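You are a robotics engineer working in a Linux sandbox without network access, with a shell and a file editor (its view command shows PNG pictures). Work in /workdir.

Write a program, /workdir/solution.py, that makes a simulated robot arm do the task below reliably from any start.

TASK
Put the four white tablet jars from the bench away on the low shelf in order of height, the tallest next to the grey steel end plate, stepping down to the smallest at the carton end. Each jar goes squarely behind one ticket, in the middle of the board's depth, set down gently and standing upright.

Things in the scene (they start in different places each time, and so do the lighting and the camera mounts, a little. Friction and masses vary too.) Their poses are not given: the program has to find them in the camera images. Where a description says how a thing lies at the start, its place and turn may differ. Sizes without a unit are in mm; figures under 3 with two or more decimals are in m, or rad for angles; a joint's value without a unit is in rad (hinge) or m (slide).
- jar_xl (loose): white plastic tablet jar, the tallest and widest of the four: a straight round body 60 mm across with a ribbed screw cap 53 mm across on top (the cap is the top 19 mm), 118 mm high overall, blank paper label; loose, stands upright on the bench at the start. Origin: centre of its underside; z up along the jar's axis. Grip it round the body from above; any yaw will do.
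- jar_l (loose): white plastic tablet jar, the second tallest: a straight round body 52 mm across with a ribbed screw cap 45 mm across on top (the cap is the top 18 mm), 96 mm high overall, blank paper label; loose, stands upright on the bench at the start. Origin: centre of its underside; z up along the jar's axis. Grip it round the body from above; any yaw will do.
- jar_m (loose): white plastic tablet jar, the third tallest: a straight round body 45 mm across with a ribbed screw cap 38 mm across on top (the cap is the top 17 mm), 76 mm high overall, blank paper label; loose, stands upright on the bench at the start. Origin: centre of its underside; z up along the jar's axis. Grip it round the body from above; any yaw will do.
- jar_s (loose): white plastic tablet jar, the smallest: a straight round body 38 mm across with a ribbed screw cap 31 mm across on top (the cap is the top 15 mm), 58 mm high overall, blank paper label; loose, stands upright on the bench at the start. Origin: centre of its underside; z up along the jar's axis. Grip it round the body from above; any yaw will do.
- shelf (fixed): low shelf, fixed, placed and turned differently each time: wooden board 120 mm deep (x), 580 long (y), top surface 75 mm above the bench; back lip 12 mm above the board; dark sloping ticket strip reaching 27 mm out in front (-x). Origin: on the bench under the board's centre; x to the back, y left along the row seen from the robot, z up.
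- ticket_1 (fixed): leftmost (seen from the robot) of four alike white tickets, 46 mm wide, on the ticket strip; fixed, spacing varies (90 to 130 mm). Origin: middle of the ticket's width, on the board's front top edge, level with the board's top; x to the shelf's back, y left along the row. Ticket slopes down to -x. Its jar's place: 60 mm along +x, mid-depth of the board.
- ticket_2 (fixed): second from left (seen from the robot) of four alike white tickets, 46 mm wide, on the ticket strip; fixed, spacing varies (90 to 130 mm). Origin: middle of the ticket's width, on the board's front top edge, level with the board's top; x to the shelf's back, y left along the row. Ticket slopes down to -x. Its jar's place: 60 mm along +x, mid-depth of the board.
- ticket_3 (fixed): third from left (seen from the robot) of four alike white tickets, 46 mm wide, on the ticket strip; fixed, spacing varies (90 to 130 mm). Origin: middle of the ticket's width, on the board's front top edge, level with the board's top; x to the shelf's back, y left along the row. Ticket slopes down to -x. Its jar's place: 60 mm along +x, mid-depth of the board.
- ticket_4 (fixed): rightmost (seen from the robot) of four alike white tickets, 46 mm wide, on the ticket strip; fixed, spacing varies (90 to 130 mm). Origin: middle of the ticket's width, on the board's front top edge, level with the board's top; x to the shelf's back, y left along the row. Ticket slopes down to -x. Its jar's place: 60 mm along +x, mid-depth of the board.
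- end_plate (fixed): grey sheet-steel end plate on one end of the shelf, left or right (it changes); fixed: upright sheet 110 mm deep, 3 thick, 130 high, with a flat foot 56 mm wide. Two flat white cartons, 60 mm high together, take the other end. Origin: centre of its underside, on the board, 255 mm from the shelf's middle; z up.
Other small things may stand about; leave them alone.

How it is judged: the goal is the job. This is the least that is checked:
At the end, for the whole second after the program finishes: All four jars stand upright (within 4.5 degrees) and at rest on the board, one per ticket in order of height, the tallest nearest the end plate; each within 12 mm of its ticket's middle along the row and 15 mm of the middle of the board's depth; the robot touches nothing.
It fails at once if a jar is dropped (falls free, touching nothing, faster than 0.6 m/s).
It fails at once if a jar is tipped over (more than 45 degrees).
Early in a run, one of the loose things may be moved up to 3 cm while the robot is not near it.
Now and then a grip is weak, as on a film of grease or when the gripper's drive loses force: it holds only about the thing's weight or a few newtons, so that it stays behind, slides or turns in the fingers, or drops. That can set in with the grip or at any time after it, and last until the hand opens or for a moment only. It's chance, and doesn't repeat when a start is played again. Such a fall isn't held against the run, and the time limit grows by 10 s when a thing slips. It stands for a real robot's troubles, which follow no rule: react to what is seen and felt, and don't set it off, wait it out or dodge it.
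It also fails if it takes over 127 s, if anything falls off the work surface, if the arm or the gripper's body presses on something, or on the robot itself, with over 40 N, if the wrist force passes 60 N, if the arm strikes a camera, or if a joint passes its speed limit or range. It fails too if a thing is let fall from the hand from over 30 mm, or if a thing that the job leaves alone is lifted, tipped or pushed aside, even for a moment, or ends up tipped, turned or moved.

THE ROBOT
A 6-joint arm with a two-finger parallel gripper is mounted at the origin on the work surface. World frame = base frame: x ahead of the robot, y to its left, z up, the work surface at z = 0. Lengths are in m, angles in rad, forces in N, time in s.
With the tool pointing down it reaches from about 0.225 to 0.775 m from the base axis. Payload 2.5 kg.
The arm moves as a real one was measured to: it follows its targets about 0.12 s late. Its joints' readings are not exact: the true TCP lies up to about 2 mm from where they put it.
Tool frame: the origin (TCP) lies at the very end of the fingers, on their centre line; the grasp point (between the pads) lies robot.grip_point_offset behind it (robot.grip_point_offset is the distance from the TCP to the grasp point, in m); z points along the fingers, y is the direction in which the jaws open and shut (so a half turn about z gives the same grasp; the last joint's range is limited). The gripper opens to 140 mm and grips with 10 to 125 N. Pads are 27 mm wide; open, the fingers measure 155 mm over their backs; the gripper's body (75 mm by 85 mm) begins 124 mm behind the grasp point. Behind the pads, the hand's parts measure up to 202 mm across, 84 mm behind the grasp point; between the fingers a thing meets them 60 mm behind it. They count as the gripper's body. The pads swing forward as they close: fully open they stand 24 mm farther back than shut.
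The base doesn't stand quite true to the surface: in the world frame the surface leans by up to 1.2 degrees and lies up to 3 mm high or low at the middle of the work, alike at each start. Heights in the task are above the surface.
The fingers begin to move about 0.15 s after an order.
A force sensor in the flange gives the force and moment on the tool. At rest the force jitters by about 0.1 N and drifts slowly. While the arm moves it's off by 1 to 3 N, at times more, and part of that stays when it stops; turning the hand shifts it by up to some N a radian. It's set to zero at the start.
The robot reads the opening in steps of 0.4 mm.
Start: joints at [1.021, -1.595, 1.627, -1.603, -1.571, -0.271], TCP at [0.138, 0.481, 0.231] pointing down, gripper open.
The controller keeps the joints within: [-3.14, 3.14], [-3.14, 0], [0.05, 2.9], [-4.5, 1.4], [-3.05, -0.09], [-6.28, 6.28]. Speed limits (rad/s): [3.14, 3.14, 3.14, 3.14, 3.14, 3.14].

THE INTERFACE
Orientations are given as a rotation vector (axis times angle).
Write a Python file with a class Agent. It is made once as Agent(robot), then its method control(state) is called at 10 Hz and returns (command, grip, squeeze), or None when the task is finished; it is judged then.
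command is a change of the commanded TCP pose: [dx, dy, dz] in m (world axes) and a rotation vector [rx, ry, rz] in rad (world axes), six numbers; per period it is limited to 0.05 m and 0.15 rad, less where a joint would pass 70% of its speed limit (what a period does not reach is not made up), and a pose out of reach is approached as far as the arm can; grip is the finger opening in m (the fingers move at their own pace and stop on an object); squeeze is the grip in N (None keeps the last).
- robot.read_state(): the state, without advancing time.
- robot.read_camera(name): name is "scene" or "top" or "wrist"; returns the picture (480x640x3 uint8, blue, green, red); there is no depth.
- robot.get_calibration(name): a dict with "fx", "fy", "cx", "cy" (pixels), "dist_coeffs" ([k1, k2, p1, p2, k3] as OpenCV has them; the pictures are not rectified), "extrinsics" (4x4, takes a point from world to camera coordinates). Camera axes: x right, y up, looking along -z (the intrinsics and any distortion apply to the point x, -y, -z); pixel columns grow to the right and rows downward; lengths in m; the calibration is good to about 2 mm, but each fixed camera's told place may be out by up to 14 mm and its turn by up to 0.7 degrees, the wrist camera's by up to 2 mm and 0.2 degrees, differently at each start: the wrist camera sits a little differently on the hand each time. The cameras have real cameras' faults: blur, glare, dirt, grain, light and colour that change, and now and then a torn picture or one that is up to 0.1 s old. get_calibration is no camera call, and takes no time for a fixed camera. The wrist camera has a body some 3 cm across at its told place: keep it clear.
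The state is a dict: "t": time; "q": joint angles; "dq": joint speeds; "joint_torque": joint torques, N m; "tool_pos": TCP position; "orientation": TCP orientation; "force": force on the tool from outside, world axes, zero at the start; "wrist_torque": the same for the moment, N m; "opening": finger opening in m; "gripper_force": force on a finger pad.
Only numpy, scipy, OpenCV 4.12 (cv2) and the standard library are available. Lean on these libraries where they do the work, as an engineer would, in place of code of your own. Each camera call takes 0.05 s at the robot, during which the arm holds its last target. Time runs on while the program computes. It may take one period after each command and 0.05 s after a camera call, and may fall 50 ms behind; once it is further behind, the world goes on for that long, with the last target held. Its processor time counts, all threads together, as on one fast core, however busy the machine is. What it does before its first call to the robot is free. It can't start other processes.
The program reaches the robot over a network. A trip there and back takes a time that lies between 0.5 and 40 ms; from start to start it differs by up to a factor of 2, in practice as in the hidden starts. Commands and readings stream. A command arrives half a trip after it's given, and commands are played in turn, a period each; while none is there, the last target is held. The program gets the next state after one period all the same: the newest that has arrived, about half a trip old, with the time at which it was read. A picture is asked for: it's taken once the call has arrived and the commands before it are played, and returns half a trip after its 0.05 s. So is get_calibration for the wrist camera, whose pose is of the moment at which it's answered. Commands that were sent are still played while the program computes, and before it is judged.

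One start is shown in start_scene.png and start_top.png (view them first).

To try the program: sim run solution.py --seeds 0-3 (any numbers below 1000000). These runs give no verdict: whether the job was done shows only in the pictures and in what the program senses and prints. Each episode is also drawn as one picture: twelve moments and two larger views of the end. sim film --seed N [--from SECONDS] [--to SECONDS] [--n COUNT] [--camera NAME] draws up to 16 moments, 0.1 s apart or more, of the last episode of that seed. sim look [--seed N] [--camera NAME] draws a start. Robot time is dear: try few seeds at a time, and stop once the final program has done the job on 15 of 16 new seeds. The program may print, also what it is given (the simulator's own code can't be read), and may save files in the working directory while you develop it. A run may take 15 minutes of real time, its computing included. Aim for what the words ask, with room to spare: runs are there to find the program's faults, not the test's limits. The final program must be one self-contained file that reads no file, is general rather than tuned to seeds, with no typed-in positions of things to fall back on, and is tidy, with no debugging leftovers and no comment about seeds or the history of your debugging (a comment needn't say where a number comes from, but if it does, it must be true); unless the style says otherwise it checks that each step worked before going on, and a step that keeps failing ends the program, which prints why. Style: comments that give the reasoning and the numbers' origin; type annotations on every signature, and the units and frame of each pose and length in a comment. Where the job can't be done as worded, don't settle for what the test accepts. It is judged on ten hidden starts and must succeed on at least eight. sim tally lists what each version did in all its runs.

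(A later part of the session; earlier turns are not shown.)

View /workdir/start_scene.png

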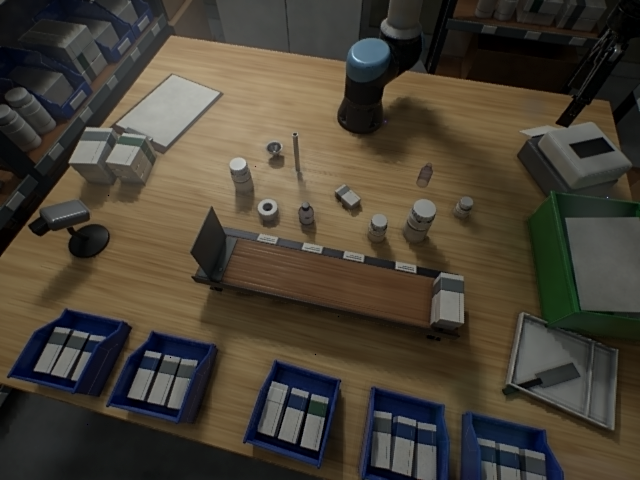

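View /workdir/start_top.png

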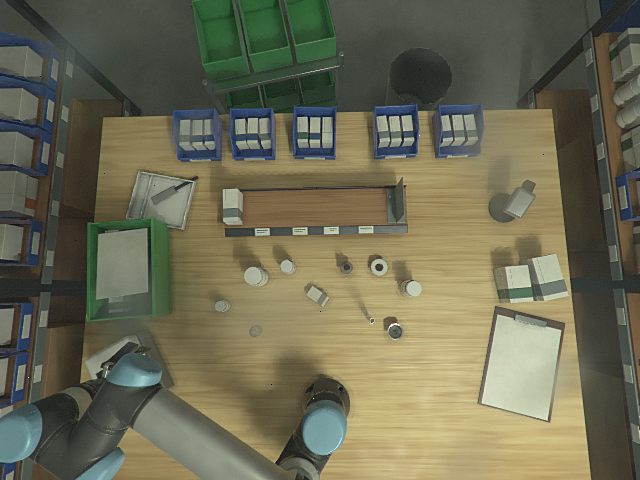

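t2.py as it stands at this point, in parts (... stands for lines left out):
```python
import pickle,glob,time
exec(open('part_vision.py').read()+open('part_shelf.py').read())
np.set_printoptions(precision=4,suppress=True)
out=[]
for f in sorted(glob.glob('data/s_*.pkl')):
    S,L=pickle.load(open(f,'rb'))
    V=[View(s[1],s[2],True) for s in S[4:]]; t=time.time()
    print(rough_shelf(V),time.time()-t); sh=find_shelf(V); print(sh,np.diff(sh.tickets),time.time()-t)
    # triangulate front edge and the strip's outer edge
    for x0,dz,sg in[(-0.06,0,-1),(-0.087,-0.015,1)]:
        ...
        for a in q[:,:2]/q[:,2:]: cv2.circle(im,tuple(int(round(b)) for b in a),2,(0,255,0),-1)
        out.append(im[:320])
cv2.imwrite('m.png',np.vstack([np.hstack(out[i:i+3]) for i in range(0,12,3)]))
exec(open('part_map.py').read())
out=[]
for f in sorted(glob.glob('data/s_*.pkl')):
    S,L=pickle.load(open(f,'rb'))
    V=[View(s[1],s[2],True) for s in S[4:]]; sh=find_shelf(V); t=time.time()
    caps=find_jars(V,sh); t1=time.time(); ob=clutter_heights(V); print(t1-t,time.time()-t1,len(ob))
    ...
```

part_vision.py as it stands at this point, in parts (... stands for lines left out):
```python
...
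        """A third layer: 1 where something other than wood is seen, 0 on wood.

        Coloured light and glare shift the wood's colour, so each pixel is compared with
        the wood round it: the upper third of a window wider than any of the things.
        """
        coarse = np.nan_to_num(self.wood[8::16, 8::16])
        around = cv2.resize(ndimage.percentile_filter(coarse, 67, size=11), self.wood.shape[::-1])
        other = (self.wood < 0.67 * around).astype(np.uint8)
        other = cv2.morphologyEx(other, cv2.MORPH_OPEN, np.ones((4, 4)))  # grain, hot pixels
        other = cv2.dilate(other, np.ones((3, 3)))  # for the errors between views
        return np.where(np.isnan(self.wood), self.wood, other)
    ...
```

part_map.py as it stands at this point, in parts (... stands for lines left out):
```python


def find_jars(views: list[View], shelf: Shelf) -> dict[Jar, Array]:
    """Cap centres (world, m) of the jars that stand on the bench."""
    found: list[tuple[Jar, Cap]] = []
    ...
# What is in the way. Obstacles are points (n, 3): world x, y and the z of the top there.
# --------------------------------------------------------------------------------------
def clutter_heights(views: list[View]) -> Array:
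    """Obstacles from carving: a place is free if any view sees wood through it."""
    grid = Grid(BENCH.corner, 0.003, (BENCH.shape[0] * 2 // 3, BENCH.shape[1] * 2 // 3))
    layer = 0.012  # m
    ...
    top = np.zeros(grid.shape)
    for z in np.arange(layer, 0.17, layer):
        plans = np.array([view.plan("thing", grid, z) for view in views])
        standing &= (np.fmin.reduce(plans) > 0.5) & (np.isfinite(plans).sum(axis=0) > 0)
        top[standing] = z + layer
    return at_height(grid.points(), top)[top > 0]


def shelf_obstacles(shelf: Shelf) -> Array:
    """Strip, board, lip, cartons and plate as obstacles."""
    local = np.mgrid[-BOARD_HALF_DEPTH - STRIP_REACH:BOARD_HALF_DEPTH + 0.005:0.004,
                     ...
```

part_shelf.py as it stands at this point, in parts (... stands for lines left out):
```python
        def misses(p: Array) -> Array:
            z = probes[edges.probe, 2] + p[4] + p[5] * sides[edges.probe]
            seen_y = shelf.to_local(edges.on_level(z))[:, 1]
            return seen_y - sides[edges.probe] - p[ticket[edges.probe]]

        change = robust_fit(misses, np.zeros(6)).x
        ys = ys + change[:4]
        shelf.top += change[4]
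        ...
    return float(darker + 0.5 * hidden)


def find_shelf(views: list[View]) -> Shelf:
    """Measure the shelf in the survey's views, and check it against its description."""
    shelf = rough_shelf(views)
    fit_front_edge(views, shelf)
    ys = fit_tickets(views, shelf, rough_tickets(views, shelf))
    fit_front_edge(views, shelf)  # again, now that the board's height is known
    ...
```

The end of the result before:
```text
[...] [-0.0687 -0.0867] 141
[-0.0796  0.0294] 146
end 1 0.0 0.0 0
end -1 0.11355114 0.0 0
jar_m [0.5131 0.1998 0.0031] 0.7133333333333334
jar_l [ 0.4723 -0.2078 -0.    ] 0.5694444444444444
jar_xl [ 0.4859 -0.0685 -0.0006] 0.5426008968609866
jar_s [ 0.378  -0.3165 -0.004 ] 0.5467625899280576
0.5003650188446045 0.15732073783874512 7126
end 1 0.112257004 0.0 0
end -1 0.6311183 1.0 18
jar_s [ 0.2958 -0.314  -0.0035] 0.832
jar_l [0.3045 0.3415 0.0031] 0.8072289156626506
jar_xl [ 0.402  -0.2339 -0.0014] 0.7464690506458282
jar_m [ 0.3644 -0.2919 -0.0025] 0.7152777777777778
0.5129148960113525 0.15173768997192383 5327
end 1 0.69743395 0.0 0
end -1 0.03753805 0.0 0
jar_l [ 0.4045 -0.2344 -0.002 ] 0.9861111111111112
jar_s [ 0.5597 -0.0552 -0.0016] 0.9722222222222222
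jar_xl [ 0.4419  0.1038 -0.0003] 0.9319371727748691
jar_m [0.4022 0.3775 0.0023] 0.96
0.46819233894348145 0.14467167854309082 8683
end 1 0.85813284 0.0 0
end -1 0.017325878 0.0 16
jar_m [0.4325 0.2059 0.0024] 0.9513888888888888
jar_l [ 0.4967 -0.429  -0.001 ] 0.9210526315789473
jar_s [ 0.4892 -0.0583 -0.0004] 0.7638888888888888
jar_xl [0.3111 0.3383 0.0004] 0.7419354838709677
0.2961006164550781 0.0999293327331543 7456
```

View /workdir/m.png

View /workdir/m2.png

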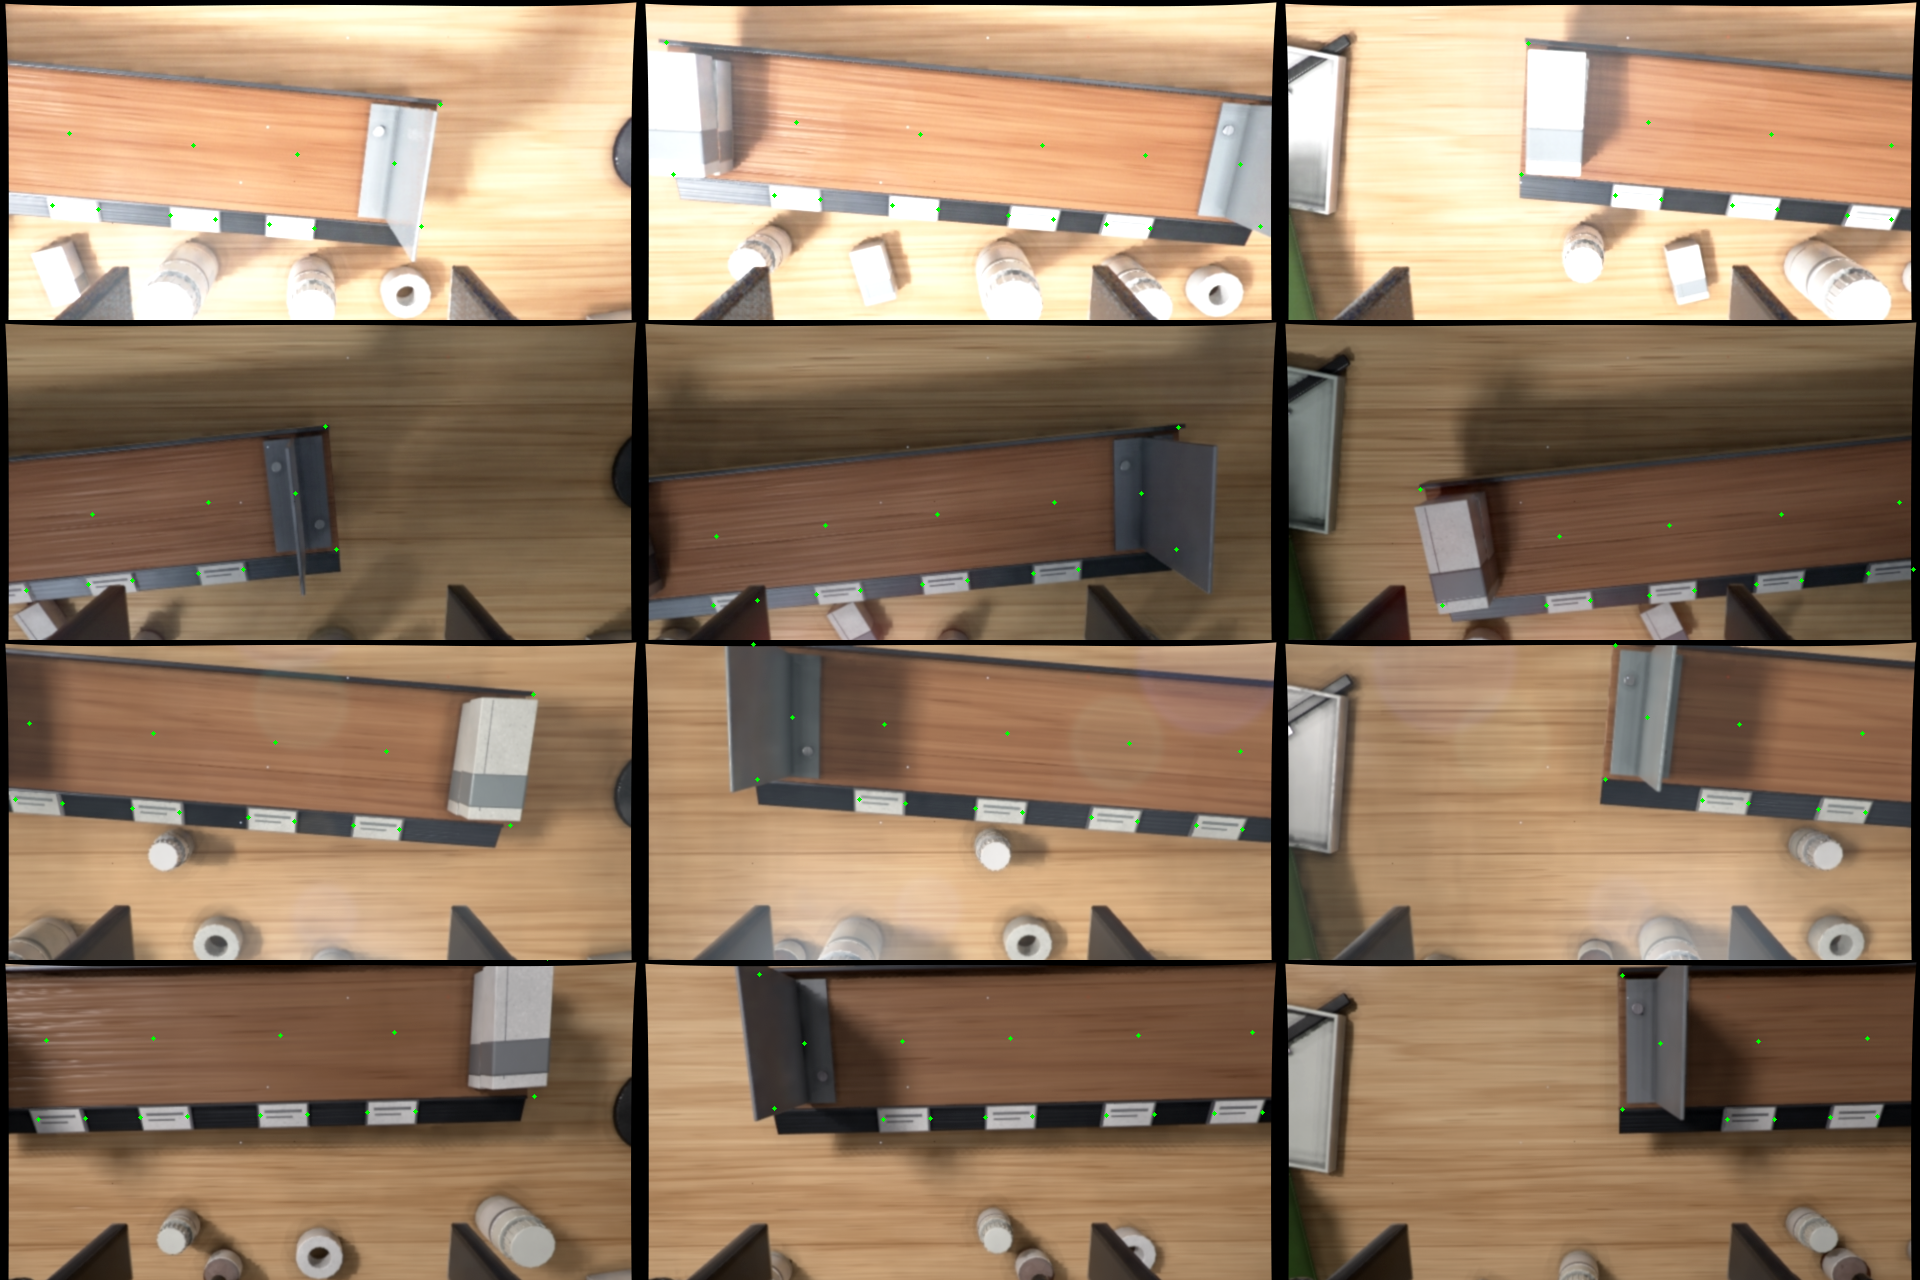

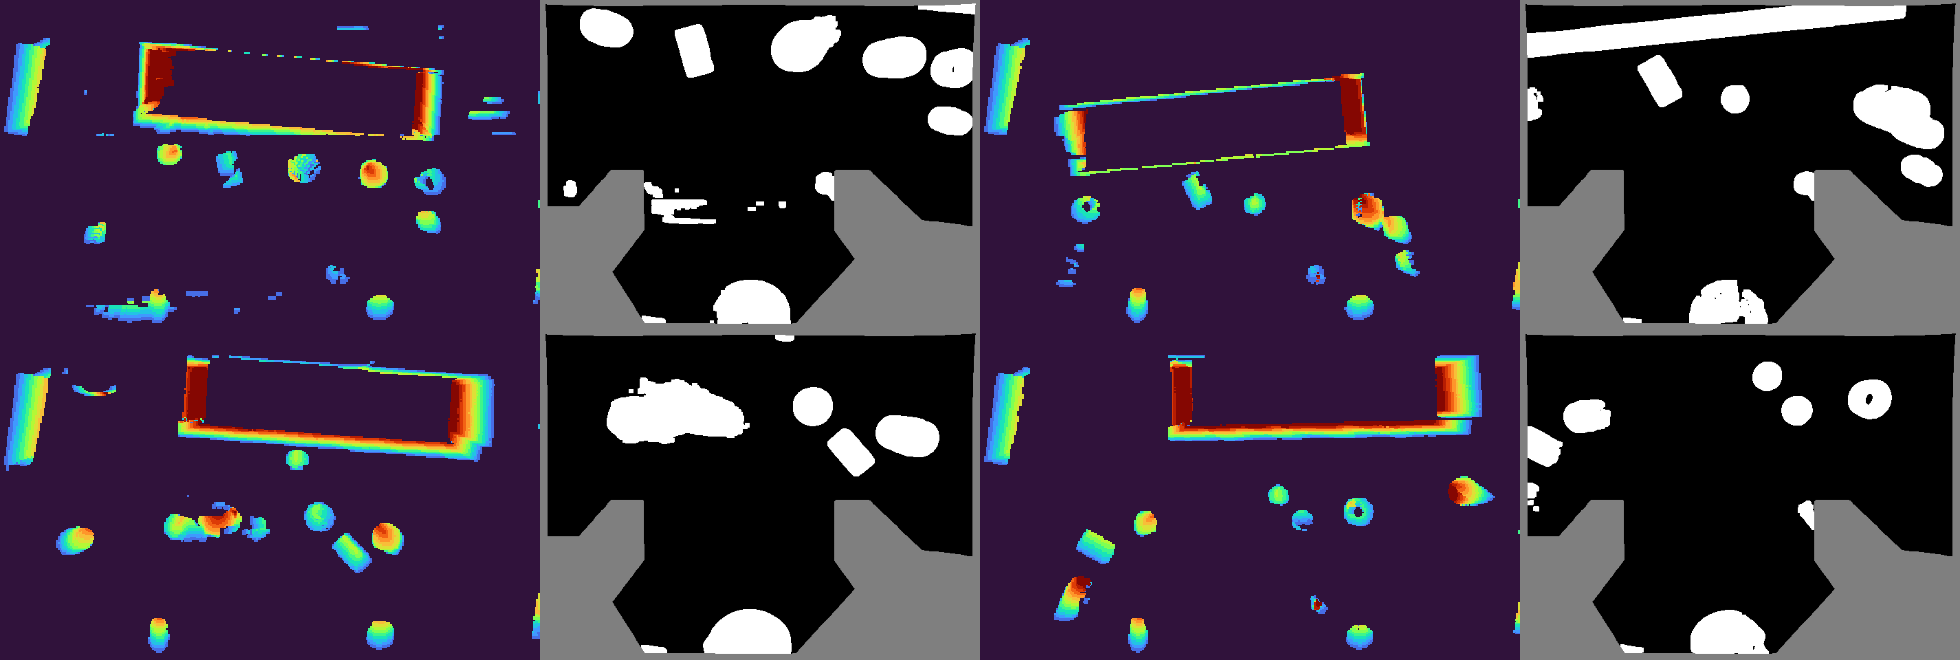

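```bash
cd /workdir; python3 - <<'E'
s=open('part_vision.py').read()
s=s.replace('''        the wood round it: the upper third of a window wider than any of the things.
        """
        coarse = np.nan_to_num(self.wood[8::16, 8::16])
        around = cv2.resize(ndimage.percentile_filter(coarse, 67, size=11), self.wood.shape[::-1])
        other = (self.wood < 0.67 * around).astype(np.uint8)
''','''        the wood round it, which is found by closing all gaps narrower than 110 px.
        """
        around = cv2.morphologyEx(cv2.blur(np.nan_to_num(self.wood), (13, 13)), cv2.MORPH_CLOSE,
                                  np.ones((111, 111)))
        other = (self.wood < 0.68 * around).astype(np.uint8)
''')
open('part_vision.py','w').write(s)
s=open('part_map.py').read()
s=s.replace('''a place is free if any view sees wood through it."""''','''a place is free if wood is seen through it. One view in
    four may be wrong, since white sides take on the wood's colour when seen aslant."""''')
s=s.replace("standing &= (np.fmin.reduce(plans) > 0.5) & (np.isfinite(plans).sum(axis=0) > 0)","standing &= (plans > 0.5).sum(axis=0) >= np.maximum(3 * (plans <= 0.5).sum(axis=0), 1)")
open('part_map.py','w').write(s)
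s=open('part_shelf.py').read()
s=s.replace('''            return seen_y - sides[edges.probe] - p[ticket[edges.probe]]
''','''            bloom = p[6] * side[edges.probe]  # blur makes light things look wider
            return seen_y - sides[edges.probe] - p[ticket[edges.probe]] - bloom
''').replace("np.zeros(6)).x","np.zeros(7)).x")
open('part_shelf.py','w').write(s)
E
cat > part_agent.py <<'E'


# --------------------------------------------------------------------------------------
# Moving the arm. Each step is a generator that yields one command per control period.
# A pose is [x, y, z, yaw, pitch]: the TCP in the world frame (m), the turn of tool x about
# world z, and the lean about the jaws' axis (rad). At 0, 0 the tool points down with the
# camera ahead of it and the jaws along world y.
# --------------------------------------------------------------------------------------
Command = tuple[Array, float, float]
Step = Generator[Command, None, Any]

PERIOD = 0.1  # s
FULLY_OPEN = 0.140  # m
SQUEEZE = 30.0  # N; many times a jar's weight, and light for a plastic jar


def pose_at(point: Array, yaw: float, pitch: float = 0.0) -> Array:
    """The pose with the TCP at `point` (world, m); angles in rad."""
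    return np.array([*point, yaw, pitch])


def attitude(pose: Array) -> Rotation:
    """The tool's orientation in the world at a pose."""
    return Rotation.from_euler("ZYX", [pose[3], pose[4], np.pi])


class Arm:
    """Smooth moves, moves by touch, the fingers and the wrist camera."""

    def __init__(self, robot: Any) -> None:
        self.robot = robot
        self.state = robot.read_state()
        tool = Rotation.from_rotvec(self.state["orientation"])
        self.pose = pose_at(self.state["tool_pos"], tool.as_euler("ZYX")[0])  # as commanded
        self.grip = FULLY_OPEN  # m, as commanded
        eye = np.linalg.inv(robot.get_calibration("wrist")["extrinsics"])[:3, 3]
        self.eye_offset = tool.inv().apply(eye - self.pose[:3])  # camera in the tool frame, m

    def command(self, pose: Array) -> Command:
        """The command that takes the arm's target to `pose` in one period."""
        turn = (attitude(pose) * attitude(self.pose).inv()).as_rotvec()
        change = np.concatenate([pose[:3] - self.pose[:3], turn])
        self.pose = np.array(pose)
        return change, self.grip, SQUEEZE

    def wait(self, periods: int) -> Step:
        """Hold the target."""
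        for _ in range(periods):
            yield self.command(self.pose)

    def path(self, goal: Array, speed: float) -> Array:
        """Poses, one per period, along a straight line to `goal`, eased at both ends.

        The peaks are `speed` (m/s), 1.2 rad/s and 1.5 m/s^2; that keeps each joint under
        the 70 % of its limit at which the controller would cut a command short.
        """
        change = goal - self.pose
        length, turn = np.linalg.norm(change[:3]), np.linalg.norm(change[3:])
        duration = max(1.5 * length / speed, 1.5 * turn / 1.2, np.sqrt(6 * length / 1.5), PERIOD)
        share = np.linspace(0.0, 1.0, int(np.ceil(duration / PERIOD)) + 1)[1:, None]
        return self.pose + change * share ** 2 * (3 - 2 * share)

    def move(self, goal: Array, speed: float = 0.4) -> Step:
        """Move in a straight line, without waiting for the arm to catch up."""
        for pose in self.path(goal, speed):
            yield self.command(pose)

    def move_to_height(self, z: float, speed: float = 0.3) -> Step:
        """Move straight up or down to the world height z (m)."""
        yield from self.move(np.array([*self.pose[:2], z, *self.pose[3:]]), speed)

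    def settle(self) -> Step:
        """Wait until the arm rests, and check that it is where it was sent."""
        for _ in range(12):
            yield from self.wait(1)
            miss = np.linalg.norm(self.state["tool_pos"] - self.pose[:3])
            if miss < 0.0006 and np.abs(self.state["dq"]).max() < 0.02:
                return
        if miss > 0.003:
            raise StepFailed(f"the arm stays {miss * 1000:.0f} mm short of {self.pose.round(3)}")

    def descend(self, z: float, speed: float, limit: float) -> Step:
        """Go down to the world height z (m). Returns False, having backed off, if the
        force rises by `limit` N on the way."""
        rest = self.state["force"][2]
        for pose in self.path(np.array([*self.pose[:2], z, *self.pose[3:]]), speed):
            yield self.command(pose)
            if self.state["force"][2] - rest > limit:
                yield self.command(pose_at(self.state["tool_pos"] + (0, 0, 0.002), *pose[3:]))
                return False
        return True

    def touch_down(self, lowest: float) -> Step:
        """Creep down until the load meets something, at most to the world height `lowest`
        (m); returns whether it did. At 6 mm/s the arm's lag adds about 1 mm."""
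        rest = self.state["force"][2]
        while self.pose[2] > lowest:
            yield self.command(self.pose - (0.0, 0.0, 0.006 * PERIOD, 0.0, 0.0))
            if self.state["force"][2] - rest > 2.5:  # N; well above the drift at this speed
                yield self.command(np.array([*self.pose[:2], self.state["tool_pos"][2],
                                             *self.pose[3:]]))
                return True
        return False

    def set_fingers(self, opening: float) -> Step:
        """Send the fingers to `opening` (m) and wait until they are there or have stopped."""
        self.grip = opening
        readings = []
        while len(readings) < 25 and abs(self.state["opening"] - opening) > 0.0015:
            yield from self.wait(1)
            readings.append(self.state["opening"])
            if len(readings) > 4 and np.ptp(readings[-3:]) < 0.0005:  # they start 0.15 s late
                break

    def glance(self) -> View:
        """One wrist picture with something in the hand."""
        return View(self.robot.read_camera("wrist"), self.robot.get_calibration("wrist"), False)

    def look(self, pose: Array) -> Step:
        """Go to `pose` with the hand open and return the view from there."""
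        self.grip = FULLY_OPEN
        yield from self.move(pose)
        yield from self.settle()
        yield from self.set_fingers(FULLY_OPEN)
        # A torn or stale picture differs from the next; a third then outvotes it.
        pictures = [self.robot.read_camera("wrist") for _ in range(2)]
        coarse = [cv2.resize(p, (40, 30), interpolation=cv2.INTER_AREA) for p in pictures]
        picture = cv2.addWeighted(pictures[0], 0.5, pictures[1], 0.5, 0.0)
        if cv2.absdiff(*coarse).max() > 20:
            print('torn', self.state['t'], cv2.absdiff(*coarse).max())  # DEBUG
            picture = np.sort([*pictures, self.robot.read_camera("wrist")], axis=0)[1]
        return View(picture, self.robot.get_calibration("wrist"), True)

    def camera_over(self, xy: Array, z: float, yaw: float) -> Array:
        """The pose at TCP height z with the camera above world x, y (m); yaw in rad."""
        offset = attitude(pose_at(np.zeros(3), yaw)).apply(self.eye_offset)
        return pose_at([*(xy - offset[:2]), z], yaw)


# --------------------------------------------------------------------------------------
# The job
# --------------------------------------------------------------------------------------
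SURVEY_HEIGHT = 0.32  # TCP, world z, m; a picture then spans 0.7 m of the bench
TRAVEL_HEIGHT = 0.235  # TCP, world z, m; 30 mm above the end plate, the tallest thing
# Camera places (world x, y; m) whose pictures overlap and together cover BENCH.
SURVEY = ((0.49, 0.33), (0.49, 0.11), (0.49, -0.11), (0.49, -0.33), (0.72, -0.24), (0.72, 0.24))
FINGER_GAP = 0.008  # m between pad and jar on the way down: twice the error to be expected
ATTEMPTS = 4  # per jar


def grip_depth(jar: Jar) -> float:
    """How far below the cap's top the TCP goes (m). Deep, so that much of the pads is on
    the body; but 13 mm short of where the cap meets the hand, and 12 mm off the ground."""
    return min(0.066, jar.height - 0.012)


class Agent:
    """Surveys the bench, puts the jars away tallest first, and checks the result."""

    def __init__(self, robot: Any) -> None:
        self.arm = Arm(robot)
        self.shelf = Shelf(np.zeros(2), 0.0)  # set by the survey
        self.caps: dict[Jar, Array] = {}  # where each jar stands: cap centre, world, m
        self.clutter = np.zeros((0, 3))  # obstacles other than shelf and jars
        self.script = self.run()

    def control(self, state: dict[str, Any]) -> Command | None:
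        """Advance the job by one period."""
        self.arm.state = state
        try:
            return next(self.script, None)
        except StepFailed as failure:
            print(f"Giving up at {state['t']:.0f} s: {failure}")
            return None

    def report(self, text: str) -> None:
        """Print a line of the log."""
        print(f"{self.arm.state['t']:5.1f} s  {text}")

    def run(self) -> Step:
        """The whole job."""
        yield from self.survey()
        for jar in JARS:
            yield from self.put_away(jar)
        yield from self.inspect()

    def survey(self) -> Step:
        """Find the shelf, the jars and the clutter."""
        arm, views = self.arm, []
        for xy in SURVEY:
            views.append((yield from arm.look(arm.camera_over(np.array(xy), SURVEY_HEIGHT, 0.0))))
        shelf = rough_shelf(views)
        for y in (0.06, -0.06):  # from here the ends are seen aslant, yet still in the picture
            xy = shelf.to_world((0.03, y))[:2]
            views.append((yield from arm.look(arm.camera_over(xy, SURVEY_HEIGHT, 0.0))))
        self.shelf = measure_shelf(views, shelf)
        print(self.shelf)  # DEBUG
        self.caps = find_jars(views, self.shelf)
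        if len(self.caps) < len(JARS):
            raise StepFailed("jars missing")
        clutter = clutter_heights(views)
        known = self.shelf.covers(clutter[:, :2], 0.012)
        for jar, cap in self.caps.items():
            known |= np.linalg.norm(clutter[:, :2] - cap[:2], axis=1) < jar.body / 2 + 0.012
        self.clutter = clutter[~known]
        self.report("surveyed")

    def obstacles(self, but: Jar) -> Array:
        """All that is known to be in the way, but for one jar."""
        return np.concatenate([self.clutter, shelf_obstacles(self.shelf)]
                              + [jar_obstacles(j, c) for j, c in self.caps.items() if j != but])

    def slot(self, jar: Jar) -> Array:
        """Where the jar's underside belongs (world, m)."""
        return self.shelf.to_world((0.0, self.shelf.tickets[JARS.index(jar)]))

    def shelf_yaw(self, near: float) -> float:
        """Of the two yaws with the jaws across the row, the nearer to `near` (rad). That
        way the fingers open away from the neighbours and the end plate."""
        return self.shelf.yaw + np.copysign(np.pi / 2, near - self.shelf.yaw)

    def choose_yaw(self, jar: Jar, view: View | None) -> tuple[float, float]:
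        """The yaw (rad) with the most room for the hand, and that room (m)."""
        cap = self.caps[jar]
        tcp, opening = cap - (0.0, 0.0, grip_depth(jar)), jar.body + 2 * FINGER_GAP
        known = self.obstacles(jar)
        known = known[np.linalg.norm(known[:, :2] - cap[:2], axis=1) < 0.12]
        fresh = known if view is None else outlines_near(view, jar, cap, self.shelf)
        yaws = self.shelf.yaw + np.radians(np.arange(-110.0, 111.0, 5.0))
        rooms = np.array([[hand_clearance(points, tcp, yaw, opening) for yaw in yaws]
                          for points in (known, fresh)])
        turning = np.array([abs(yaw - self.arm.pose[3]) + abs(self.shelf_yaw(yaw) - yaw)
                            for yaw in yaws])
        # Room beyond 20 mm gains nothing; a radian of turning costs as much as 1 mm of it.
        best = np.argmax(np.minimum(rooms, 0.020).sum(axis=0) - 0.001 * turning)
        print('rooms', rooms[:, best], np.degrees(yaws[best]))  # DEBUG
        return float(yaws[best]), float(rooms[:, best].min())

    def locate(self, jar: Jar) -> Step:
        """Measure the jar from straight above, where its height doesn't matter and all
        round it is in sight. It may have been moved since. Returns the view, or None."""
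        arm = self.arm
        yaw, _ = self.choose_yaw(jar, None)
        for _ in range(3):
            old = self.caps[jar]
            view = yield from arm.look(arm.camera_over(old[:2], TRAVEL_HEIGHT, yaw))
            cap = cap_near(view, jar, old)
            print('locate', jar.name, cap.centre - old, cap.quality)  # DEBUG
            if cap.quality > MIN_QUALITY:
                self.caps[jar] = cap.centre
                if np.linalg.norm(cap.centre - old) < 0.01:
                    return view
            else:
                yaw -= np.copysign(0.6, yaw)  # glare or dirt lies elsewhere in a turned view
        return None

    def held(self, jar: Jar) -> Array:
        """DEBUG"""
        arm = self.arm
        view = arm.glance()
        guess = arm.state["tool_pos"] + (0, 0, grip_depth(jar))
        a, b = fit_cap([view], jar, guess, False), fit_cap([view], jar, guess, True)
        r = attitude(arm.pose).inv()
        print(f"  held {arm.state['t']:.1f}", r.apply(a.centre - guess) * 1000, round(a.quality, 2), r.apply(b.centre - guess) * 1000, round(b.quality, 2), arm.state['opening'], arm.state['gripper_force'])

    def put_away(self, jar: Jar) -> Step:
        """Pick a jar up and set it down in its place."""
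        arm = self.arm
        view = yield from self.locate(jar)
        if view is None:
            raise StepFailed("not there")
        yaw, room = self.choose_yaw(jar, view)
        cap = self.caps[jar]
        opening = jar.body + 2 * FINGER_GAP
        arm.grip = opening
        yield from arm.move(pose_at([*cap[:2], TRAVEL_HEIGHT], yaw))
        yield from arm.set_fingers(opening)
        if not (yield from arm.descend(cap[2] - grip_depth(jar), 0.15, 8.0)):
            raise StepFailed("blocked")
        yield from arm.settle()
        yield from arm.set_fingers(0.0)
        self.held(jar)
        yield from arm.move_to_height(arm.pose[2] + 0.015)
        yield from arm.settle()
        self.held(jar)
        hang = jar.height - grip_depth(jar)
        slot, place_yaw = self.slot(jar), self.shelf_yaw(yaw)
        front = self.shelf.to_world((-0.13, self.shelf.tickets[JARS.index(jar)]))
        obstacles = self.obstacles(jar)
        z = max(max(highest_near(obstacles, a, b, jar.body / 2 + 0.02) + 0.025 + hang,
                    highest_near(obstacles, a, b, 0.06) + 0.01) for a, b in ((cap, front), (front, slot - (0.03, 0, 0))))
        z = min(max(z, slot[2] + 0.03 + hang), 0.3)
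        print('carry', z - hang)
        yield from arm.move_to_height(z)
        yield from arm.settle()
        self.held(jar)
        yield from arm.move(pose_at([*front[:2], z], place_yaw), 0.3)
        yield from arm.move(pose_at([*slot[:2], z], place_yaw), 0.3)
        yield from arm.settle()
        self.held(jar)
        yield from arm.descend(slot[2] + hang + 0.006, 0.1, 6.0)
        yield from arm.settle()
        touched = yield from arm.touch_down(slot[2] + hang - 0.010)
        print('touch', touched, arm.pose[2] - hang, slot[2])
        yield from arm.wait(1)
        self.held(jar)
        yield from arm.set_fingers(opening)
        self.caps[jar] = np.array([*slot[:2], arm.pose[2] + grip_depth(jar)])
        yield from arm.move_to_height(TRAVEL_HEIGHT)
        self.report(f"{jar.name} set down")

    def inspect(self) -> Step:
        """Measure the jars against the tickets."""
        arm, views = self.arm, []
        for y in sorted((0.12, 0.0, -0.12), key=lambda y: y * self.shelf.plate_side):
            xy = self.shelf.to_world((0.0, y))[:2]
            views.append((yield from arm.look(arm.camera_over(xy, SURVEY_HEIGHT, 0.0))))
        for jar in JARS:
            cap = fit_cap(views, jar, self.caps[jar], True)
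            print(jar.name, (self.shelf.to_local(cap.centre[:2]) - self.shelf.to_local(self.slot(jar)[:2])) * 1000, cap.centre[2] - jar.height, cap.quality)
E
python3 - <<'E'
s=open('part_shelf.py').read()
s=s.replace('''def find_shelf(views: list[View]) -> Shelf:
    """Measure the shelf in the survey's views, and check it against its description."""
    shelf = rough_shelf(views)
''','''def measure_shelf(views: list[View], shelf: Shelf) -> Shelf:
    """Refine a rough shelf, and check it against its description."""
''')
open('part_shelf.py','w').write(s)
s=open('part_map.py').read()
s=s.replace('''def find_jars(''','''def cap_near(view: View, jar: Jar, expected: Array) -> Cap:
    """The jar's cap within about 45 mm of where it is expected (world, m)."""
    grid = Grid((expected[0] - 0.075, expected[1] - 0.075), 0.0015, (101, 101))
    guesses = [guess for guess in cap_candidates([view], jar, grid, expected[2], 4)
               if np.linalg.norm(guess - expected) < 0.045]
    return max((fit_cap([view], jar, guess, False) for guess in [expected, *guesses]),
               key=lambda cap: cap.quality)


def find_jars(''')
s=s.replace('''def shelf_obstacles(''','''def outlines_near(view: View, jar: Jar, cap: Array, shelf: Shelf) -> Array:
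    """What stands round a jar (cap centre: world, m) in a view from straight above it.
    One view gives no heights, so all is put at the height that concerns the pads only."""
    grid = Grid((cap[0] - 0.09, cap[1] - 0.09), 0.002, (91, 91))
    ground = cap[2] - jar.height
    xy = grid.points()[view.plan("thing", grid, ground) > 0.5]
    # The jar's shoulder is nearer to the camera than the ground, so it hides more of it.
    own = jar.body / 2 * (view.eye[2] - ground) / (view.eye[2] - cap[2]) + 0.005
    other = (np.linalg.norm(xy - cap[:2], axis=1) > own) & ~shelf.covers(xy, 0.01)
    return at_height(xy[other], cap[2] - grip_depth(jar) + 0.02)


def shelf_obstacles(''')
open('part_map.py','w').write(s)
E
cat > rec.py <<'E'

import pickle as _pk
np.set_printoptions(precision=4,suppress=True)
class _Rec:
    def __init__(s,r): s.r=r; s.ev=[]; s.grip_point_offset=r.grip_point_offset
    def read_state(s): return s.r.read_state()
    def read_camera(s,n):
        im=s.r.read_camera(n); s.ev.append(('im',im)); return im
    def get_calibration(s,n):
        c=s.r.get_calibration(n); s.ev.append(('cal',c)); return c
_A=Agent
class Agent(_A):
    def __init__(s,r):
        s.key=int(abs(r.get_calibration('top')['extrinsics'][0][3])*1e7); s.rec=_Rec(r); super().__init__(s.rec); print('key',s.key)
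    def control(s,st):
        s.rec.ev.append(('st',dict(st),s.arm.pose.copy(),s.arm.grip))
        try: c=super().control(st)
        except Exception:
            import traceback; print(traceback.format_exc()); c=None
        if c is None or st['t']>125 and not hasattr(s,'saved'):
            s.saved=1; _pk.dump(s.rec.ev,open(f'/workdir/data/r_{s.key}.pkl','wb'))
        return c
E
cat part_vision.py part_shelf.py part_map.py part_agent.py rec.py > dev.py; sed -i 's/find_shelf(V)/measure_shelf(V,rough_shelf(V))/' t2.py;  OMP_NUM_THREADS=1 python3 t2.py | grep plate_side=.*1; sim run dev.py --seeds 0-1
```

View /workdir/m2.png

```text
Shelf(centre=array([ 0.64 , -0.036]), yaw=-0.08726646259971647, top=0.075, slope=0.0, tickets=(), plate_side=0) 0.29758334159851074
Shelf(centre=array([ 0.6405, -0.036 ]), yaw=np.float64(-0.09231426127301581), top=np.float64(0.07863873285414394), slope=np.float64(0.010611193966411268), tickets=(np.float64(-0.15890490820212216), np.float64(-0.06289459706413003), np.float64(0.05827372197131001), np.float64(0.17573369736917666)), plate_side=-1) [0.096  0.1212 0.1175] 0.6253774166107178
Shelf(centre=array([0.5823, 0.0598]), yaw=np.float64(0.09930739710027703), top=np.float64(0.0805809267777893), slope=np.float64(0.008927018478726234), tickets=(np.float64(-0.17033493194805968), np.float64(-0.0552535311723588), np.float64(0.054901358960760205), np.float64(0.16287230585154908)), plate_side=-1) [0.1151 0.1102 0.108 ] 0.6171369552612305
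Shelf(centre=array([ 0.68 , -0.116]), yaw=-0.06981317007977318, top=0.075, slope=0.0, tickets=(), plate_side=0) 0.29176807403564453
Shelf(centre=array([ 0.6786, -0.1159]), yaw=np.float64(-0.07584527041119672), top=np.float64(0.07668022371173142), slope=np.float64(9.856938931748034e-05), tickets=(np.float64(0.1718453762795925), np.float64(0.052580660814695195), np.float64(-0.06059416457327974), np.float64(-0.16601827815916695)), plate_side=1) [-0.1193 -0.1132 -0.1054] 0.5395808219909668
Shelf(centre=array([ 0.7  , -0.128]), yaw=0.017453292519943295, top=0.075, slope=0.0, tickets=(), plate_side=0) 0.18967556953430176
Shelf(centre=array([ 0.6976, -0.128 ]), yaw=np.float64(0.02043391634501676), top=np.float64(0.07633017307281673), slope=np.float64(0.015567029205029118), tickets=(np.float64(0.16714466479420054), np.float64(0.06258733282889109), np.float64(-0.052610627516325684), np.float64(-0.1592183887415356)), plate_side=1) [-0.1046 -0.1152 -0.1066] 0.3972625732421875
seed 0: ran (78.62 s, 0.77 s of it while the program computed)
  peaks (forces smoothed over 0.04 s; joint_speed as a share of its limit): {'wrist_N': 8.21, 'joint_speed': 0.54}
  printed:
    key 109720
    end 1 0.0 0.4444444444444444 18
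    end -1 0.13213205 1.0 18
    Shelf(centre=array([ 0.6405, -0.036 ]), yaw=np.float64(-0.08997942300228193), top=np.float64(0.07913384537693997), slope=np.float64(0.006386687318628088), tickets=(np.float64(-0.15835222878399502), np.float64(-0.06285254370297362), np.float64(0.058248992957961196), np.float64(0.17601434730540894)), plate_side=-1)
    jar_xl [ 0.4858 -0.0685 -0.0011] 0.6238938053097345
    jar_m [0.5134 0.2001 0.0017] 0.5989010989010989
    jar_l [ 0.4719 -0.2089 -0.0006] 0.5634517766497462
    jar_s [ 0.3776 -0.3164 -0.0023] 0.4930555555555556
     12.7 s  surveyed
    rooms [0.0215 0.0215] 14.844558818946885
    locate jar_xl [-0.0004  0.001   0.    ] 0.5
    rooms [0.0199 0.0197] -55.155441181053114
      held 18.9 [0.1153 0.0618 0.    ] 0.75 [ 10.8981   1.4632 -15.3961] 0.58 0.058934 30.711640119552612
      held 19.6 [0.142 0.212 0.   ] 0.69 [ 10.9937   1.3233 -16.0871] 0.56 0.058934 30.463703870773315
    carry 0.12039539678024919
      held 20.7 [0.0764 0.0729 0.    ] 0.77 [ 0.734   0.0943 -1.2891] 0.77 0.058934 30.468921661376953
      held 22.8 [0.2527 0.0486 0.    ] 0.77 [ 10.1723   0.8285 -14.0273] 0.79 0.058934 30.430598258972168
    touch True 0.07310650793827134 0.07812249920548874
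      held 25.9 [0.2546 0.0587 0.    ] 0.73 [ 10.0275   1.2461 -13.9477] 0.71 0.058934 30.70775270462036
     26.9 s  jar_xl set down
    rooms [0.0168 0.0168] 29.844558818946886
    locate jar_l [-0.0004  0.0009  0.    ] 0.4583333333333333
    rooms [ 0.0173 -0.0058] 29.844558818946886
      held 33.6 [-2.3366 -0.1913 -0.    ] 0.59 [ 10.1817   0.7396 -18.291 ] 0.52 0.050728 30.031537413597107
      held 34.2 [-2.5281 -0.3006 -0.    ] 0.54 [ 11.1035  -0.295  -20.6159] 0.45 0.050728 29.874241948127747
    carry 0.10873242583312867
      held 35.3 [-2.4915 -0.2077 -0.    ] 0.6 [-1.0415 -0.4196 -2.3   ] 0.62 0.050728 29.88620549440384
      held 37.7 [-2.3772  0.5304  0.    ] 0.54 [  6.5373  -0.3487 -13.7161] 0.52 0.050728 29.899510145187378
    touch True 0.07490200122869096 0.07873242583312867
      held 40.4 [-2.4563  0.2736  0.    ] 0.56 [ 3.0785 -0.8137 -9.3762] 0.42 0.050728 30.036570131778717
     41.6 s  jar_l set down
    rooms [0.0224 0.0224] 9.844558818946886
    locate jar_m [-0.0027  0.0002  0.    ] 0.4583333333333333
    rooms [ 0.0202 -0.0017] -25.155441181053114
      held 47.5 [2.8738 0.7939 0.    ] 0.88 [ 14.4354   0.9498 -18.8341] 0.77 0.044014000000000005 29.919606149196625
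      held 48.1 [2.6999 0.4488 0.    ] 0.81 [ 15.1861   0.5834 -20.4035] 0.71 0.044014000000000005 29.72127914428711
    carry 0.14499999999999996
      held 49.3 [2.6606 0.5221 0.    ] 0.88 [ 3.3658  0.3184 -1.0994] 0.69 0.044014000000000005 29.709534645080566
      held 52.1 [3.0456 0.3439 0.    ] 0.85 [ 13.9259   1.9485 -17.5603] 0.75 0.044014000000000005 29.69472438097
    touch True 0.07547188325031927 0.07950586348158745
      held 55.3 [3.1102 0.485  0.    ] 0.92 [ 5.8773  1.3312 -5.0524] 0.75 0.044014000000000005 29.792928099632263
     56.5 s  jar_m set down
    rooms [0.0207 0.0207] -35.15544118105311
    locate jar_s [0.0013 0.0044 0.    ] 0.4583333333333333
    rooms [0.0214 0.0251] -35.15544118105311
      held 62.2 [-0.8039 -0.0216 -0.    ] 0.81 [ 11.8302   0.5782 -22.4569] 0.47 0.036181 29.72496750227947
      held 62.8 [-0.999  -0.0194 -0.    ] 0.88 [ 10.6754   0.1354 -20.3179] 0.46 0.036181 29.443402260403815
    carry 0.145
      held 64.0 [-0.7436 -0.0669 -0.    ] 0.81 [ 12.4171   1.1877 -23.4637] 0.69 0.036181 29.44997198064641
      held 67.7 [-0.804 -0.053 -0.   ] 0.92 [ 14.3239   3.0159 -27.3566] 0.31 0.036181 29.458613991737366
    touch True 0.07502576591575144 0.08025799397677202
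      held 71.1 [-0.7304 -0.0015 -0.    ] 0.9 [ 14.7568   2.9617 -27.954 ] 0.51 0.036181 29.550539553165436
     72.3 s  jar_s set down
    jar_xl [-0.929  -2.7668] 0.07227100722156837 0.5833333333333334
    jar_l [-1.2185  0.9403] 0.07431171234817877 0.5763888888888888
    jar_m [-2.8113 -4.2755] 0.07661644842181718 0.6805555555555556
    jar_s [-2.9471 -2.4395] 0.08113397351383675 0.625
seed 1: ran (81.81 s, 0.9 s of it while the program computed)
  peaks (forces smoothed over 0.04 s; joint_speed as a share of its limit): {'wrist_N': 8.7, 'joint_speed': 0.52}
  printed:
    key 170275
    end 1 0.1784432 0.0 21
    end -1 0.8310225 1.0 18
    Shelf(centre=array([0.5826, 0.0598]), yaw=np.float64(0.09640381555524266), top=np.float64(0.08056681449189647), slope=np.float64(0.0024466973515668835), tickets=(np.float64(-0.1704819957622231), np.float64(-0.05572854498741443), np.float64(0.055106545944916305), np.float64(0.16237326378511538)), plate_side=-1)
    jar_s [ 0.2949 -0.3147 -0.0018] 0.9518072289156626
    jar_l [0.3048 0.3414 0.0033] 0.9010989010989011
    jar_m [ 0.3639 -0.2923 -0.0018] 0.8055555555555556
    jar_xl [ 0.4009 -0.2351 -0.0019] 0.5345911949685535
     12.5 s  surveyed
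    rooms [0.0209 0.0209] -89.47646823972697
    locate jar_xl [0.0047 0.0015 0.    ] 0.8541666666666666
    rooms [0.0223 0.0201] -89.47646823972697
      held 18.8 [-0.5169 -0.0465 -0.    ] 0.2 [  3.5502   0.2726 -10.7758] 0.17 0.058934 30.84265887737274
      held 19.4 [-0.5349  0.2056  0.    ] 0.21 [ 2.5707  0.6293 -6.9217] 0.23 0.058934 30.500255227088928
    carry 0.11014969664437518
      held 20.5 [-0.1026 -1.2931 -0.    ] 0.13 [-0.8073 -1.5894  1.2388] 0.15 0.058934 30.508283972740173
      held 22.5 [-0.1124 -1.543  -0.    ] 0.0 [-0.6767 -1.7061  1.1581] 0.0 0.058934 30.494186282157898
    touch True 0.07361742423498707 0.0801496966443752
      held 25.6 [-0.0481 -1.2783 -0.    ] 0.0 [-0.6725 -1.5327  1.1873] 0.0 0.058934 30.796712636947632
     26.7 s  jar_xl set down
    rooms [0.0215 0.0215] -64.47646823972696
    locate jar_l [0.0036 0.0023 0.    ] 0.7444101298848789
    rooms [0.0216 0.0319] -64.47646823972696
      held 32.8 [ 1.6565 -0.9936 -0.    ] 0.0 [ 5.4087  0.5098 -6.2934] 0.0 0.050728 30.150509476661682
      held 33.4 [ 1.5571 -1.0912 -0.    ] 0.0 [ 3.2376 -0.3016 -2.9593] 0.0 0.050728 29.933035969734192
    carry 0.145
      held 34.6 [ 1.4989 -1.1587 -0.    ] 0.0 [ 3.5428 -0.2796 -3.6684] 0.0 0.050728 29.948646426200867
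      held 37.8 [ 1.4563 -1.2276 -0.    ] 0.0 [  8.1083   0.293  -10.1855] 0.0 0.050728 29.95471715927124
    touch True 0.07542337761124632 0.08043046360846909
      held 41.1 [ 1.3652 -1.1166 -0.    ] 0.0 [ 2.3025 -0.6706 -1.6212] 0.0 0.050728 30.148236751556396
     42.3 s  jar_l set down
    rooms [0.0139 0.0139] 55.523531760273045
    locate jar_m [-0.0011 -0.0022  0.    ] 0.9583333333333334
    rooms [0.0133 0.028 ] 50.52353176027304
      held 49.5 [-0.1606 -1.5529 -0.    ] 0.21 [ 13.4124  -1.5509 -21.1386] 0.03 0.044387 16.22356027364731
      held 50.1 [-0.3648 -1.8965 -0.    ] 0.31 [  9.7186   0.4915 -15.6429] 0.14 0.04476 8.423428684473038
    carry 0.14499999999999996
      held 51.3 [-0.302  -4.1858 -0.    ] 0.0 [  6.3953   0.6084 -16.8793] 0.0 0.04476 8.425731360912323
      held 54.5 [-0.1391 -2.1342 -0.    ] 0.0 [-1.3209 -2.184   2.3391] 0.0 0.04476 8.423427790403366
    touch False 0.07050164353191381 0.08070164353191389
      held 58.5 [-2.7386 -2.1177 -0.    ] 0.0 [-1.1991 -2.1252 -2.7215] 0.0 0.04476 9.504109025001526
     59.7 s  jar_m set down
    rooms [0.0163 0.0163] 0.5235317602730395
    locate jar_s [-0.0001  0.0008  0.    ] 0.8958333333333334
    rooms [0.0162 0.0653] 0.5235317602730395
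      held 65.8 [-0.847  -2.6161 -0.    ] 0.0 [ 2.6434 -2.9195 -8.3971] 0.0 0.036554 29.4299179315567
      held 66.4 [-0.8674 -2.6627 -0.    ] 0.0 [-3.0903 -2.4795  4.5366] 0.0 0.036181 29.437303841114044
    carry 0.145
      held 67.6 [-1.6233 -2.6354 -0.    ] 0.24 [ 11.0067   2.6455 -25.2881] 0.0 0.036181 29.446419775485992
      held 71.6 [ 0.5351 -1.6665 -0.    ] 0.0 [-1.2004 -1.821   3.2907] 0.0 0.035808 35.06172212655656
    touch True 0.07830995811155797 0.08096409272636478
      held 74.6 [ 0.5687 -1.1759 -0.    ] 0.0 [-0.5379 -1.2812  2.1999] 0.0 0.035808 35.283880258211866
     75.7 s  jar_s set down
    jar_xl [-0.8363 -0.258 ] 0.07234619381155327 0.875
    jar_l [-1.2247  0.0143] 0.07486065877123757 0.8888888888888888
    jar_m [-2.1832  5.5719] 0.07618014843664904 0.875
    jar_s [-2.4108  2.0599] 0.07576260430373108 0.8541666666666666
seed 0 drawn, picture: /workdir/pics/film_7_0.png
seed 1 drawn, picture: /workdir/pics/film_7_1.png
2 run
```

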